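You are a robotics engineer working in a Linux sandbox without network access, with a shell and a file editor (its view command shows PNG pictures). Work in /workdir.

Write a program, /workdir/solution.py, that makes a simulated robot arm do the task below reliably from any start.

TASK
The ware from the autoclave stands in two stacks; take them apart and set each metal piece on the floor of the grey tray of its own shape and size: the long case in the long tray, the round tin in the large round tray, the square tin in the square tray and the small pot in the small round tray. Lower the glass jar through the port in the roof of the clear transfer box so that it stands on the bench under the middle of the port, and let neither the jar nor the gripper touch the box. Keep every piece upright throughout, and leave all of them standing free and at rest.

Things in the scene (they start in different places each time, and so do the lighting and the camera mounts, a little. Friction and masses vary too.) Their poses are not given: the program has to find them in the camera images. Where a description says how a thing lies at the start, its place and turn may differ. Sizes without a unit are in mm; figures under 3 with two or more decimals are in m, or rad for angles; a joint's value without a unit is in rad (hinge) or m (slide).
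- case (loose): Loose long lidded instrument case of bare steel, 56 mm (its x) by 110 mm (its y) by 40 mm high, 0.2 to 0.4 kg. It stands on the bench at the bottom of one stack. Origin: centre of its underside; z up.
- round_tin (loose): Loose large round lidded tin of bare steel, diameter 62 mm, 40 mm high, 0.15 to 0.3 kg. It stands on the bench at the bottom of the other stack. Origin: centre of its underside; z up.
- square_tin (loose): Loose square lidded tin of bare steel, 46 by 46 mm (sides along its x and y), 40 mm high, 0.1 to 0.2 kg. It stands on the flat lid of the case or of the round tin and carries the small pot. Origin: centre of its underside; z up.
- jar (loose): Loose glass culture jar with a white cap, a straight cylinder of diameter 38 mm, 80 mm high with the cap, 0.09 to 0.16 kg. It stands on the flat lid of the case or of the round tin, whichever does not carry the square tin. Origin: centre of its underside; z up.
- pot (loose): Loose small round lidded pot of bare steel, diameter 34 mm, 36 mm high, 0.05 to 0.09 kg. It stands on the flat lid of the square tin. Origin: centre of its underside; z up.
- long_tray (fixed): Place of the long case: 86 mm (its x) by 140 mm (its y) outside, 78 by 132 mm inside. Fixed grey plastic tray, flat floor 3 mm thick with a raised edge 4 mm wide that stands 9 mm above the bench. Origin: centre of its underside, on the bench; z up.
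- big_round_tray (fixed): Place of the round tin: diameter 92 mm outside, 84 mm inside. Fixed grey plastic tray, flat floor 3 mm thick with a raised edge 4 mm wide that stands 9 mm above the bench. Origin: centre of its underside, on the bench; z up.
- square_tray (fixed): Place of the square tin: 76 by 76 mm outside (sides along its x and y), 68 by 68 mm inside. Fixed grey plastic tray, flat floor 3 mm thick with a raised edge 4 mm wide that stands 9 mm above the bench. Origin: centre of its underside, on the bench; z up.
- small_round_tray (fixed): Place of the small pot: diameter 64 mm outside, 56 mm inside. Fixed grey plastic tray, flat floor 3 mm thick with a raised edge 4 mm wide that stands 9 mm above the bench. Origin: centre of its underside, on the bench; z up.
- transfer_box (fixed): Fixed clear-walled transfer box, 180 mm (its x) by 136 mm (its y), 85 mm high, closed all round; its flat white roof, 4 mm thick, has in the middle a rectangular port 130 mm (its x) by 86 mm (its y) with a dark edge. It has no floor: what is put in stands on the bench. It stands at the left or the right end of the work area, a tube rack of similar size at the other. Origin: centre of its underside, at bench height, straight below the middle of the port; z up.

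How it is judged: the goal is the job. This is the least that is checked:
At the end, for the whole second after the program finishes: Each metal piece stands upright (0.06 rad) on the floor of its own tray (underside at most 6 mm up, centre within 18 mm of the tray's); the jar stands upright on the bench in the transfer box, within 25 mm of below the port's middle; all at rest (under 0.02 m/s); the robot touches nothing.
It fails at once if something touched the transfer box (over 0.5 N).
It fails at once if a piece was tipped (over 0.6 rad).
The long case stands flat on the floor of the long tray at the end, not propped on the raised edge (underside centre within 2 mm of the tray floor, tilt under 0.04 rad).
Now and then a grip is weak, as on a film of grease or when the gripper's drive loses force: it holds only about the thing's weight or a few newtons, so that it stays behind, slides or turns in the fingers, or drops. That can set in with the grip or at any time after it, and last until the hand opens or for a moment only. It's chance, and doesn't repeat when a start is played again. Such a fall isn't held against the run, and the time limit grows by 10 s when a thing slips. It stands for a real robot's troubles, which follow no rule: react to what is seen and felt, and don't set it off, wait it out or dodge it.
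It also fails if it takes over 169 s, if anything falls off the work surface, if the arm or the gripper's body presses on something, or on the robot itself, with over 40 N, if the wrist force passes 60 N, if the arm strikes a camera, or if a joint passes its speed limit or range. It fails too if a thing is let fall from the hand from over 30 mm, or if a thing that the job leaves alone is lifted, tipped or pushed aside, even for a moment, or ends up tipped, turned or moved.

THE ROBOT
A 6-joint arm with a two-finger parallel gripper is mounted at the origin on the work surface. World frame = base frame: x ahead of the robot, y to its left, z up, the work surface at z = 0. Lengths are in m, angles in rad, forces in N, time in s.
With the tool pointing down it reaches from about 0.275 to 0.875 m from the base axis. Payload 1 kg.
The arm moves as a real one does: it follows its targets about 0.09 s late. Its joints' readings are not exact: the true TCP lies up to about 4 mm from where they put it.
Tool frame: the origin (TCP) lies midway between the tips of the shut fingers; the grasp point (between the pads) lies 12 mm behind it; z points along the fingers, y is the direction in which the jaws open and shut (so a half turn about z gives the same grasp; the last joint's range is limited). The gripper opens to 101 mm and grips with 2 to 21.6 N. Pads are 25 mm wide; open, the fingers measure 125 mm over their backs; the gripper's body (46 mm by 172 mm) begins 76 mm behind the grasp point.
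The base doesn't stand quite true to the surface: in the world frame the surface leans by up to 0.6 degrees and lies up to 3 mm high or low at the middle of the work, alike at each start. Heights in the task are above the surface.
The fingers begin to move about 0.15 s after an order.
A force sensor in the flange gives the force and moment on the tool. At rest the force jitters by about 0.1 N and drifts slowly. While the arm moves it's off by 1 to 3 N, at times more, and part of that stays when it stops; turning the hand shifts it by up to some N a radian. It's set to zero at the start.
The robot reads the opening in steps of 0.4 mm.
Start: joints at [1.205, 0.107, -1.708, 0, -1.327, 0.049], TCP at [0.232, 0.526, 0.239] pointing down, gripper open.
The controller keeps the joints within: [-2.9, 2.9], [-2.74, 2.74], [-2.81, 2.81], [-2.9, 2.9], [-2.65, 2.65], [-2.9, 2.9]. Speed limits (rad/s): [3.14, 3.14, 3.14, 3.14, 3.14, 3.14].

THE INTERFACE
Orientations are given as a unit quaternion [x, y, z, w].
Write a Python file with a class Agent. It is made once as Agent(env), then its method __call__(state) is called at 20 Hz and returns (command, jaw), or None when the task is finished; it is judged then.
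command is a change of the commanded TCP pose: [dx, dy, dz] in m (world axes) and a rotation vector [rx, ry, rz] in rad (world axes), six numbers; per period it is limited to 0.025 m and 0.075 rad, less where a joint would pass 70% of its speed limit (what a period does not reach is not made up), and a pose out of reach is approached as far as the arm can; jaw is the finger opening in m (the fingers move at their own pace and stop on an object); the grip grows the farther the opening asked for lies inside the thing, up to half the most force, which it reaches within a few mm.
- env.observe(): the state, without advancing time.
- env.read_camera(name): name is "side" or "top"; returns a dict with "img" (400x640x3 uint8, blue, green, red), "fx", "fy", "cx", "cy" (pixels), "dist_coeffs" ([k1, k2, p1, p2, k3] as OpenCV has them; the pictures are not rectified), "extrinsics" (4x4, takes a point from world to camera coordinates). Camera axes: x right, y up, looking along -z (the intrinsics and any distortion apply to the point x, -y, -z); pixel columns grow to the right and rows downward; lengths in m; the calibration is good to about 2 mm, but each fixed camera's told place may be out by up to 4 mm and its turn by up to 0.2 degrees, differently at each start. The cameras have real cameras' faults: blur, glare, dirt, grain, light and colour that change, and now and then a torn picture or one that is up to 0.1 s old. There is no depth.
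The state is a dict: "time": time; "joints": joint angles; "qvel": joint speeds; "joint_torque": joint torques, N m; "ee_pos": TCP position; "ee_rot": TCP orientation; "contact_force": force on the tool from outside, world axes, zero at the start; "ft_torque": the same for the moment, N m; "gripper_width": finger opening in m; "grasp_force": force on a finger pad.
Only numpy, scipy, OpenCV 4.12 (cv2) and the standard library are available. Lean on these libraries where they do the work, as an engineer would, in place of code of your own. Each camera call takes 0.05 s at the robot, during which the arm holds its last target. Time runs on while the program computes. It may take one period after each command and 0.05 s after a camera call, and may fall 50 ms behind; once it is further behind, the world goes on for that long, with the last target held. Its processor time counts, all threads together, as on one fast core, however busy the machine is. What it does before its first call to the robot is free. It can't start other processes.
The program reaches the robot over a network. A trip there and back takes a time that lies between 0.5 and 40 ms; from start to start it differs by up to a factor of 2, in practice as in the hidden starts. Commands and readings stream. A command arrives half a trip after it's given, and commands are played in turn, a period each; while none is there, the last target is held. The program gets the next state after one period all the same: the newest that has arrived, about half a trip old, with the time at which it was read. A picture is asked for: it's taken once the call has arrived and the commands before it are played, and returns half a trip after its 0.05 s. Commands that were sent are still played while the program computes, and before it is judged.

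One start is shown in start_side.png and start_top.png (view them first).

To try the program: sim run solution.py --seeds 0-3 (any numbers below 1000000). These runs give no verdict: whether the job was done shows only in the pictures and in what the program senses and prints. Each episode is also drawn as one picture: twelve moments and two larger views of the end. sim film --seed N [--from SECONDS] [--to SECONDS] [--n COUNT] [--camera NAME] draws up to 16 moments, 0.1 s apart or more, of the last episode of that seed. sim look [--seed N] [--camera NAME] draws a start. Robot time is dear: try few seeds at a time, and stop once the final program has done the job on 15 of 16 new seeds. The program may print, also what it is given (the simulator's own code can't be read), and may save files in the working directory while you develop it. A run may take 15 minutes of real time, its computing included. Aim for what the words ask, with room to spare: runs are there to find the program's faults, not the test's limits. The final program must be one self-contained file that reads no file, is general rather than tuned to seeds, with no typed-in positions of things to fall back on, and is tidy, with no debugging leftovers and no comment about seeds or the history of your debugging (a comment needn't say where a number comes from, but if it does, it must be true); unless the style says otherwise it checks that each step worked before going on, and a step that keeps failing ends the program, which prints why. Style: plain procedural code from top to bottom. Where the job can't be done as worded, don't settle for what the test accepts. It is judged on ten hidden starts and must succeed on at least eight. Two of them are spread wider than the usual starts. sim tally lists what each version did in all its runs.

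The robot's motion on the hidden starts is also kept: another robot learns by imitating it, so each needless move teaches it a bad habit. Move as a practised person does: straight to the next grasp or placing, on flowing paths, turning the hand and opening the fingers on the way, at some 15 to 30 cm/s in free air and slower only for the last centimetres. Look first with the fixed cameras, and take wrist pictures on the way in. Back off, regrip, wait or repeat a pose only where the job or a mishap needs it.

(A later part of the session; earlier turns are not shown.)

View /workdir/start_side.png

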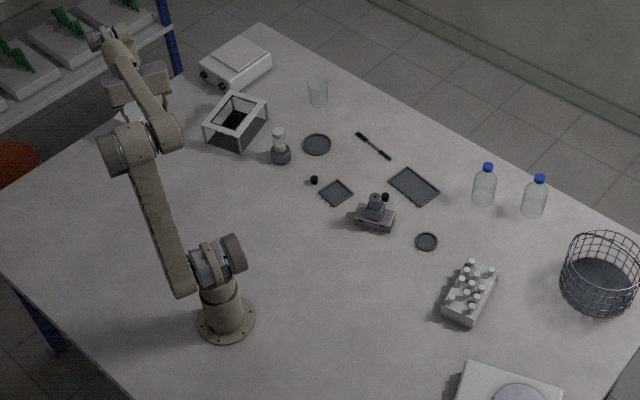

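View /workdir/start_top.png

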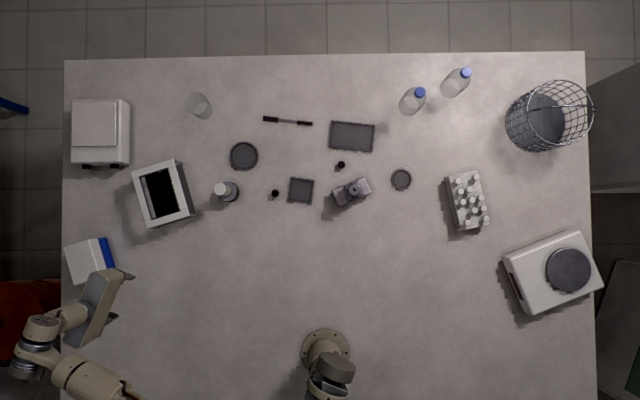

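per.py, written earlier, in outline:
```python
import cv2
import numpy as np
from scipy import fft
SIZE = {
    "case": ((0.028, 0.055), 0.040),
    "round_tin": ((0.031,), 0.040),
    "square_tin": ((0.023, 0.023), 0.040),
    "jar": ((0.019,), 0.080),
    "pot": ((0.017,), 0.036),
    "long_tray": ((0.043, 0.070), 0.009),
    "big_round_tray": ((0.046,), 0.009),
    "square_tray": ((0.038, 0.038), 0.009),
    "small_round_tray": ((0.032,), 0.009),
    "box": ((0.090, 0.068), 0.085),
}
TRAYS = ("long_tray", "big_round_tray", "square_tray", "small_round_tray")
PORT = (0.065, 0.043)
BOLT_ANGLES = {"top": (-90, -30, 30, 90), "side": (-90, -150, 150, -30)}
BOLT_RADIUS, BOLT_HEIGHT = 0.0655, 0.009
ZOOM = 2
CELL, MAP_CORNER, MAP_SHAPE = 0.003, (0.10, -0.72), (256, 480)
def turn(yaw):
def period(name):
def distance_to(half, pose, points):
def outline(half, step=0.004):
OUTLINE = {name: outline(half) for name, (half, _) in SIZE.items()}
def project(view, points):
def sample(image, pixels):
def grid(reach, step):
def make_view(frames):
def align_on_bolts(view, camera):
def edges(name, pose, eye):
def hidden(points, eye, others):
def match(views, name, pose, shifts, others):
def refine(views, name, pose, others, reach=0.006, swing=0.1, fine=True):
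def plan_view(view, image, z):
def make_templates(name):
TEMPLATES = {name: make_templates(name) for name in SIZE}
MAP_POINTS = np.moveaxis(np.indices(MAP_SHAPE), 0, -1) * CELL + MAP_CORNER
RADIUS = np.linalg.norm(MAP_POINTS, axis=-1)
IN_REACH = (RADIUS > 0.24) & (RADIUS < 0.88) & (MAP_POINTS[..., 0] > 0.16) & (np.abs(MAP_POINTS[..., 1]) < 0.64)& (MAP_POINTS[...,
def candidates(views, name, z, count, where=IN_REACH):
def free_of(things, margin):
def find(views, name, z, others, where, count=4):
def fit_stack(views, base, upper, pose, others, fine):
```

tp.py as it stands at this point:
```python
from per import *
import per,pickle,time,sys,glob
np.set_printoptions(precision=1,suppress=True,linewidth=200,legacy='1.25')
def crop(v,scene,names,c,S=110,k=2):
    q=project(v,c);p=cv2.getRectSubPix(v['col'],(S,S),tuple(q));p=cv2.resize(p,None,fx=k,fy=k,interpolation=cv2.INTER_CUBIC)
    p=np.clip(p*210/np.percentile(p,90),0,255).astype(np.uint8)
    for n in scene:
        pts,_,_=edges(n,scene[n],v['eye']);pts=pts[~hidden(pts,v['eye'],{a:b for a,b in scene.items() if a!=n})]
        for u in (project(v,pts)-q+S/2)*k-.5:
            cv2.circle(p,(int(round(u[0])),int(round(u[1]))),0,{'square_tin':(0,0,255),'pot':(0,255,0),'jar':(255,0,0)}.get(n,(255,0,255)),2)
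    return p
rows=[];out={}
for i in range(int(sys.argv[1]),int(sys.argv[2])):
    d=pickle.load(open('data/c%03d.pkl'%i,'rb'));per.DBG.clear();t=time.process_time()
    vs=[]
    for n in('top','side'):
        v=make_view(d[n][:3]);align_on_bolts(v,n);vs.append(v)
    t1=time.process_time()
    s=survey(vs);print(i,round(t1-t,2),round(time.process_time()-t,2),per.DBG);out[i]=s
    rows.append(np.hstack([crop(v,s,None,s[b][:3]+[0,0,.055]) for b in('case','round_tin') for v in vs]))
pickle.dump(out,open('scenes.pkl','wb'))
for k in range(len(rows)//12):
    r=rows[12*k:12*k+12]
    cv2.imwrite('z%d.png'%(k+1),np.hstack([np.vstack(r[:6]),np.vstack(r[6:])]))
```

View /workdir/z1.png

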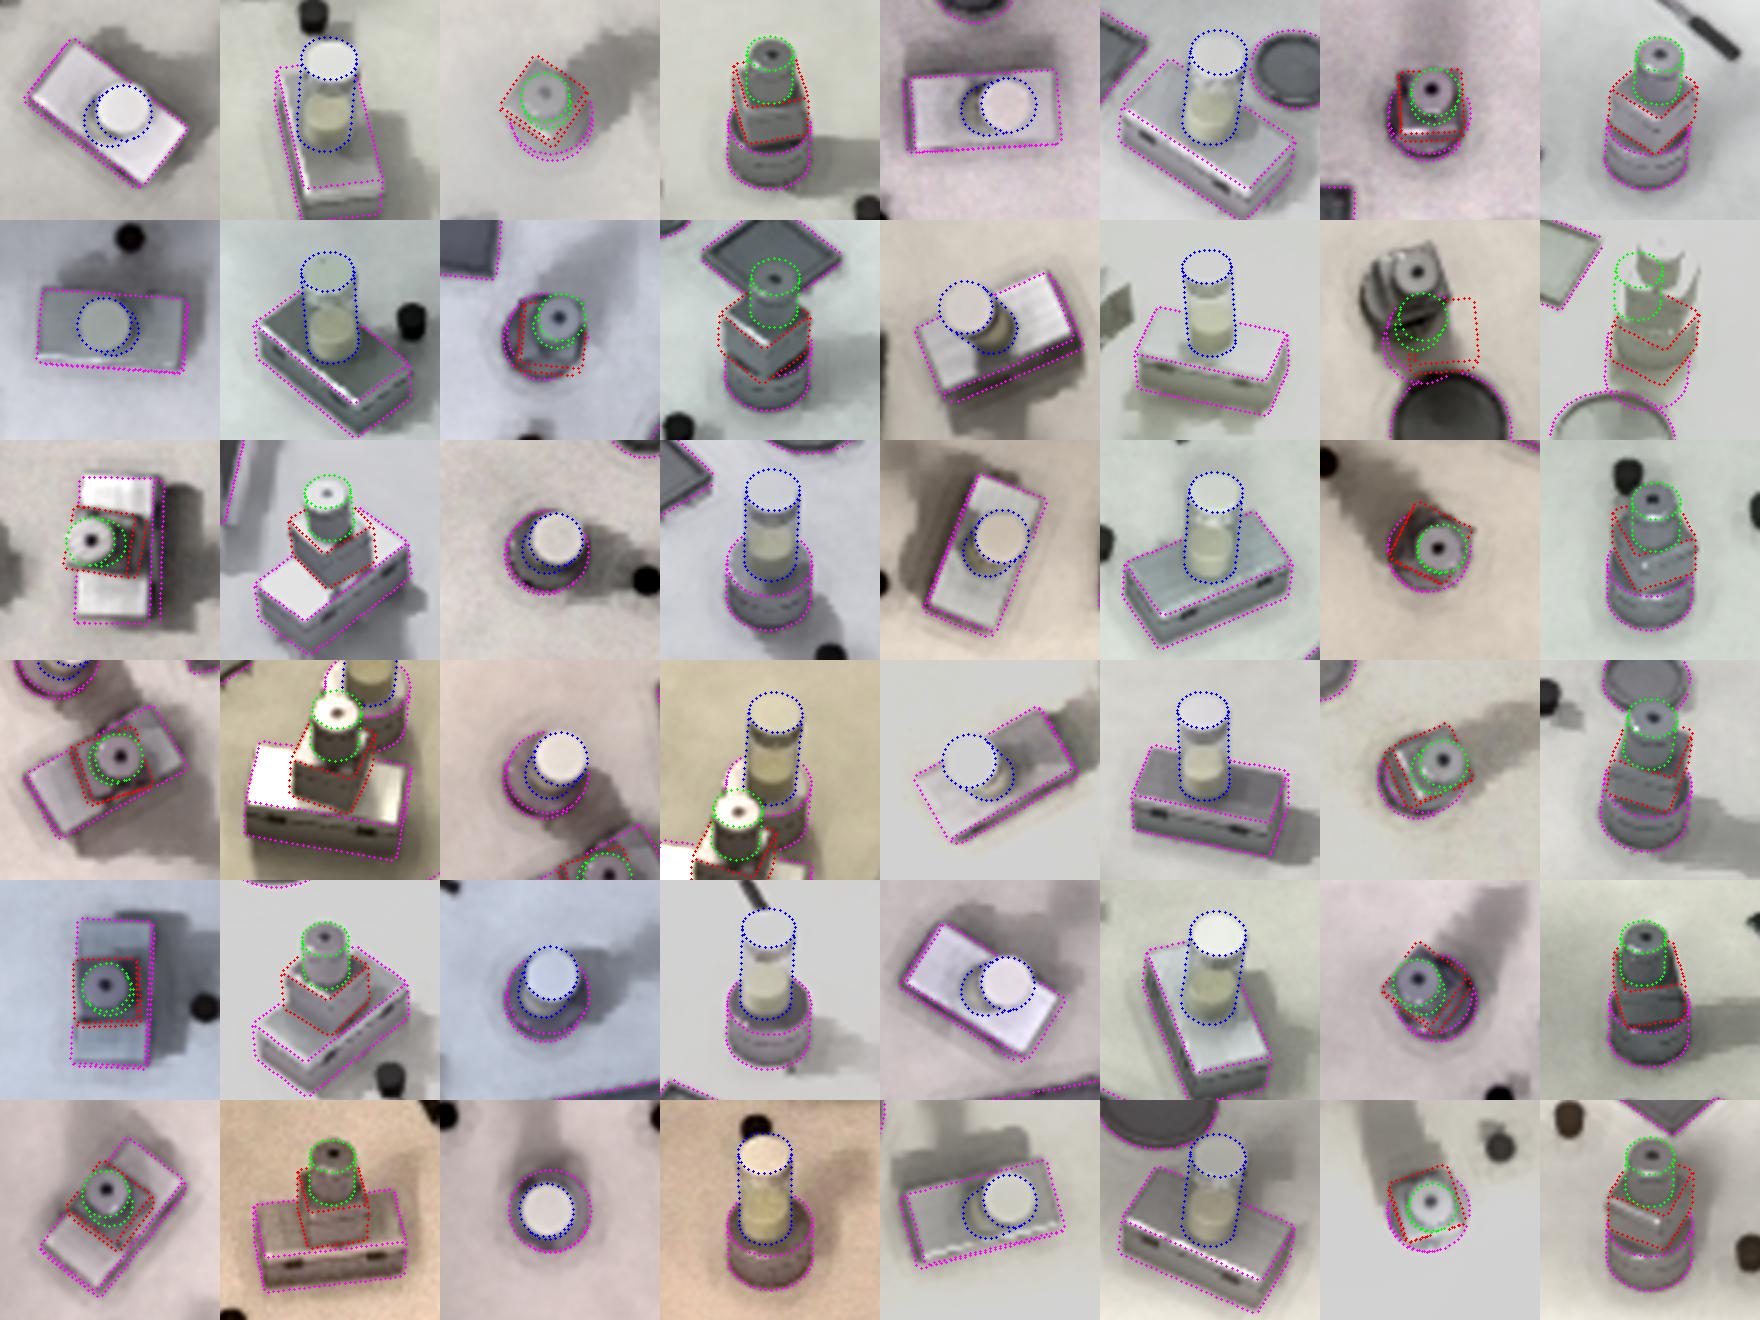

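```bash
cd /workdir; cat > t2.py <<'E'
from per import *
import pickle,sys
sys.argv=['',0,0];S=pickle.load(open('scenes.pkl','rb'))
src=open('tp.py').read().split('rows=[]')[0];exec(src)
rows=[];R=[];rk=[]
for i in range(24):
    d=pickle.load(open('data/c%03d.pkl'%i,'rb'));s=S[i]
    vs=[]
    for n in('top','side'):
        v=make_view(d[n][:3]);align_on_bolts(v,n);vs.append(v)
    if i<6: rows.append(np.hstack([crop(v,s,None,s['box'][:3]+[0,0,.04],200,2) for v in vs]))
    l=[]
    for n in TRAYS+('box','case','pot'):
        rest={k:p for k,p in s.items() if k!=n}
        a,b=[refine([v],n,s[n],rest,swing=0)[0] for v in vs]
        l.append((b-a)[:2]*1000)
        if n in TRAYS:R.append([*s[n][:2],*l[-1]])
    print(i,*l)
    b='case' if np.linalg.norm(s['jar'][:2]-s['case'][:2])<.05 else 'round_tin';o='case' if b!='case' else 'round_tin'
    print('      offs',(s['jar']-s[b])[:2]*1e3,(s['square_tin']-s[o])[:2]*1e3,(s['pot']-s['square_tin'])[:2]*1e3)
R=np.array(R);A=np.c_[np.ones(len(R)),R[:,0]-.5,R[:,1]];c=np.linalg.lstsq(A,R[:,2:],rcond=None)[0];print(c,(R[:,2:]-A@c).std(0),vs[0]['eye']*100,vs[1]['eye']*100)
cv2.imwrite('z1.png',np.hstack([np.vstack(rows[:3]),np.vstack(rows[3:])]))
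ims=[]
for i in (0,6,12,16):
    d=pickle.load(open('data/c%03d.pkl'%i,'rb'));r=[]
    for n in('top','side'):
        v=make_view(d[n][:3]);align_on_bolts(v,n)
        c=np.array([.85-.002*{0:165,6:180,12:195,16:178}[i],.65-.002*{0:540,6:532,12:565,16:532}[i],.03])
        r.append(crop(v,{},None,c,200,2))
    ims.append(np.vstack(r))
cv2.imwrite('z2.png',np.hstack(ims))
E
python3 t2.py
```

View /workdir/z1.png

View /workdir/z2.png

```text
0 [-4.5 -1. ] [-4.5 -2. ] [-4.5 -4. ] [-3. -2.] [ 0.5 -2. ] [-5. -6.] [-5.5 -5.5]
      offs [-7.5 -1.5] [5. 4.] [-5.5 -3. ]
1 [-4. -2.] [-3. -5.] [-1.5 -3. ] [-1.5 -2.5] [-1.5 -2. ] [-0.5 -4.5] [-5.5 -1.5]
      offs [ 0.5 -1.5] [-8.  -0.5] [ 7.5 -2. ]
2 [-3.5 -1. ] [-2.  1.] [-3.5  2.5] [-2.5  1. ] [-3.5  0. ] [-8.5 -5.5] [-2.5 -2. ]
      offs [2. 1.] [5.5 2. ] [-1. -2.]
3 [-2. -3.] [-2.  -0.5] [-3.   0.5] [-2.  0.] [-2.  -0.5] [-1.  -6.5] [-4. -2.]
      offs [-1.  -1.5] [2. 0.] [3.  1.5]
4 [-1.   1.5] [0.  3.5] [ 0. -1.] [-2.5  1.5] [-2. -1.] [-0.5 -3. ] [-4.  -3.5]
      offs [0.5 4. ] [-3.   1.5] [-1.5 -3.5]
5 [-3.  -2.5] [-2.  0.] [-3. -1.] [-3.5  0. ] [2.5 1. ] [4. 2.] [3.  2.5]
      offs [-3.   1.5] [ 1.5 -1. ] [-2. -1.]
6 [-4.5 -4. ] [-2. -3.] [-4. -4.] [-6.5 -4. ] [ 4.  -1.5] [-3.  0.] [-2.5 -5. ]
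      offs [ 0.5 -0.5] [ 2.  -0.5] [ 0.5 -2. ]
7 [ 1.5 -1.5] [-0.5 -1.5] [ 1.5 -0.5] [-0.5 -2. ] [0.  2.5] [-3.5  3. ] [  1.5 -13. ]
      offs [3.5 2. ] [-6.  -8.5] [ 2.5 19.5]
8 [-3.  -1.5] [-1.5  0.5] [-0.5  0.5] [-2.  -0.5] [0. 1.] [-1.   1.5] [-3.5  0.5]
      offs [ 0.5 -0.5] [4.5 0.5] [-5. -7.]
9 [-3.5  0.5] [-3.  1.] [-2.   1.5] [-3.   1.5] [-4.5  0.5] [-3.5 -3.5] [-4. -2.]
      offs [-2.5  3.5] [2.  2.5] [-6. -1.]
10 [-4. -4.] [-4.  -0.5] [-2.  -1.5] [-3. -1.] [-3.  -0.5] [-3.5 -5. ] [-2.5 -2. ]
      offs [0. 0.] [0.5 1.5] [-6.5  1.5]
11 [-3.5 -1. ] [-3.  -2.5] [-3. -2.] [-0.5 -0.5] [-3.  0.] [-1.  -0.5] [-6.5  0.5]
      offs [-1.5 -1.5] [4. 3.] [-4.5 -2.5]
12 [-2. -1.] [ 0. -3.] [-2.5 -2. ] [-1.5  1. ] [0. 3.] [-2.   0.5] [-1.   0.5]
      offs [-4.  -1.5] [-3.  15.5] [-9.  0.]
13 [-4. -3.] [-2.  -0.5] [-3. -3.] [-2. -1.] [ 0.5 -4. ] [-5.5 -6.5] [-3. -3.]
      offs [ 0.  -4.5] [-3.  -9.5] [2.  4.5]
14 [ 0. -1.] [-0.5 -3. ] [-1. -1.] [-1.5 -3. ] [0.5 1.5] [-2.   1.5] [-5.5 -3. ]
      offs [ 3. -4.] [-2.5  5.5] [0.5 1. ]
15 [-3.  -5.5] [ 0.5 -3.5] [-2.  -4.5] [-3. -5.] [ 1.  -2.5] [-2.  -1.5] [-4.5 -7. ]
      offs [-1.5  0.5] [1. 0.] [-5. -1.]
16 [-0.5  2.5] [-2.5  0.5] [-2.5 -2.5] [-2.5  0. ] [1. 5.] [-1.5  3. ] [-1.5  3.5]
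      offs [-4.5 -3. ] [1.5 0. ] [-1.5 -2. ]
17 [-2.5  1. ] [-3.  -1.5] [-1.5  1. ] [-1.5  0. ] [ 1.  -1.5] [-5.  -8.5] [-3.5 -4. ]
      offs [-2.  2.] [2. 1.] [ 0.  -1.5]
18 [-2.5 -1. ] [-3.5 -2.5] [-2.5 -3. ] [ 0.  -4.5] [ 4. -4.] [ 0.5 -3. ] [-2.  -2.5]
      offs [-2.5  2.5] [6. 2.] [-4.  -5.5]
19 [-0.5 -2.5] [-1.5 -4.5] [ 1. -2.] [-3. -6.] [ 0.5 -1. ] [-1. -2.] [ 1.  -0.5]
      offs [3.  1.5] [4.  1.5] [-6.5 -2.5]
20 [-5. -2.] [-3.5 -2.5] [-2. -1.] [-2. -1.] [-4. -1.] [-2.5  2. ] [-7.   1.5]
      offs [-0.5 -2.5] [-2. -2.] [1.  1.5]
21 [-1.  -0.5] [-1.5 -0.5] [-3.  -1.5] [-2.5 -1.5] [-4.5 -2.5] [-5.5 -1.5] [-5.  -1.5]
      offs [-1.  -0.5] [ 4.  -0.5] [-0.5  0.5]
22 [ 0.5 -0.5] [1.  2.5] [0. 1.] [0.5 2. ] [0.5 2.5] [-4.  -0.5] [-3.5  1.5]
      offs [2.5 0. ] [ 0.5 -3. ] [0. 4.]
23 [0.5 0.5] [-2.5 -3. ] [ 0. -2.] [0.5 1.5] [0.5 1.5] [-5.5 -4. ] [ 0.  -0.5]
      offs [-2.5 -1.5] [3. 4.] [-1.  1.]
[[-2.3 -1.5]
 [ 5.8  4.4]
 [ 0.9  4.9]] [1.4 1.7] [ 40.2   0.3 120.8] [-57.1 -95.6 175.5]
```

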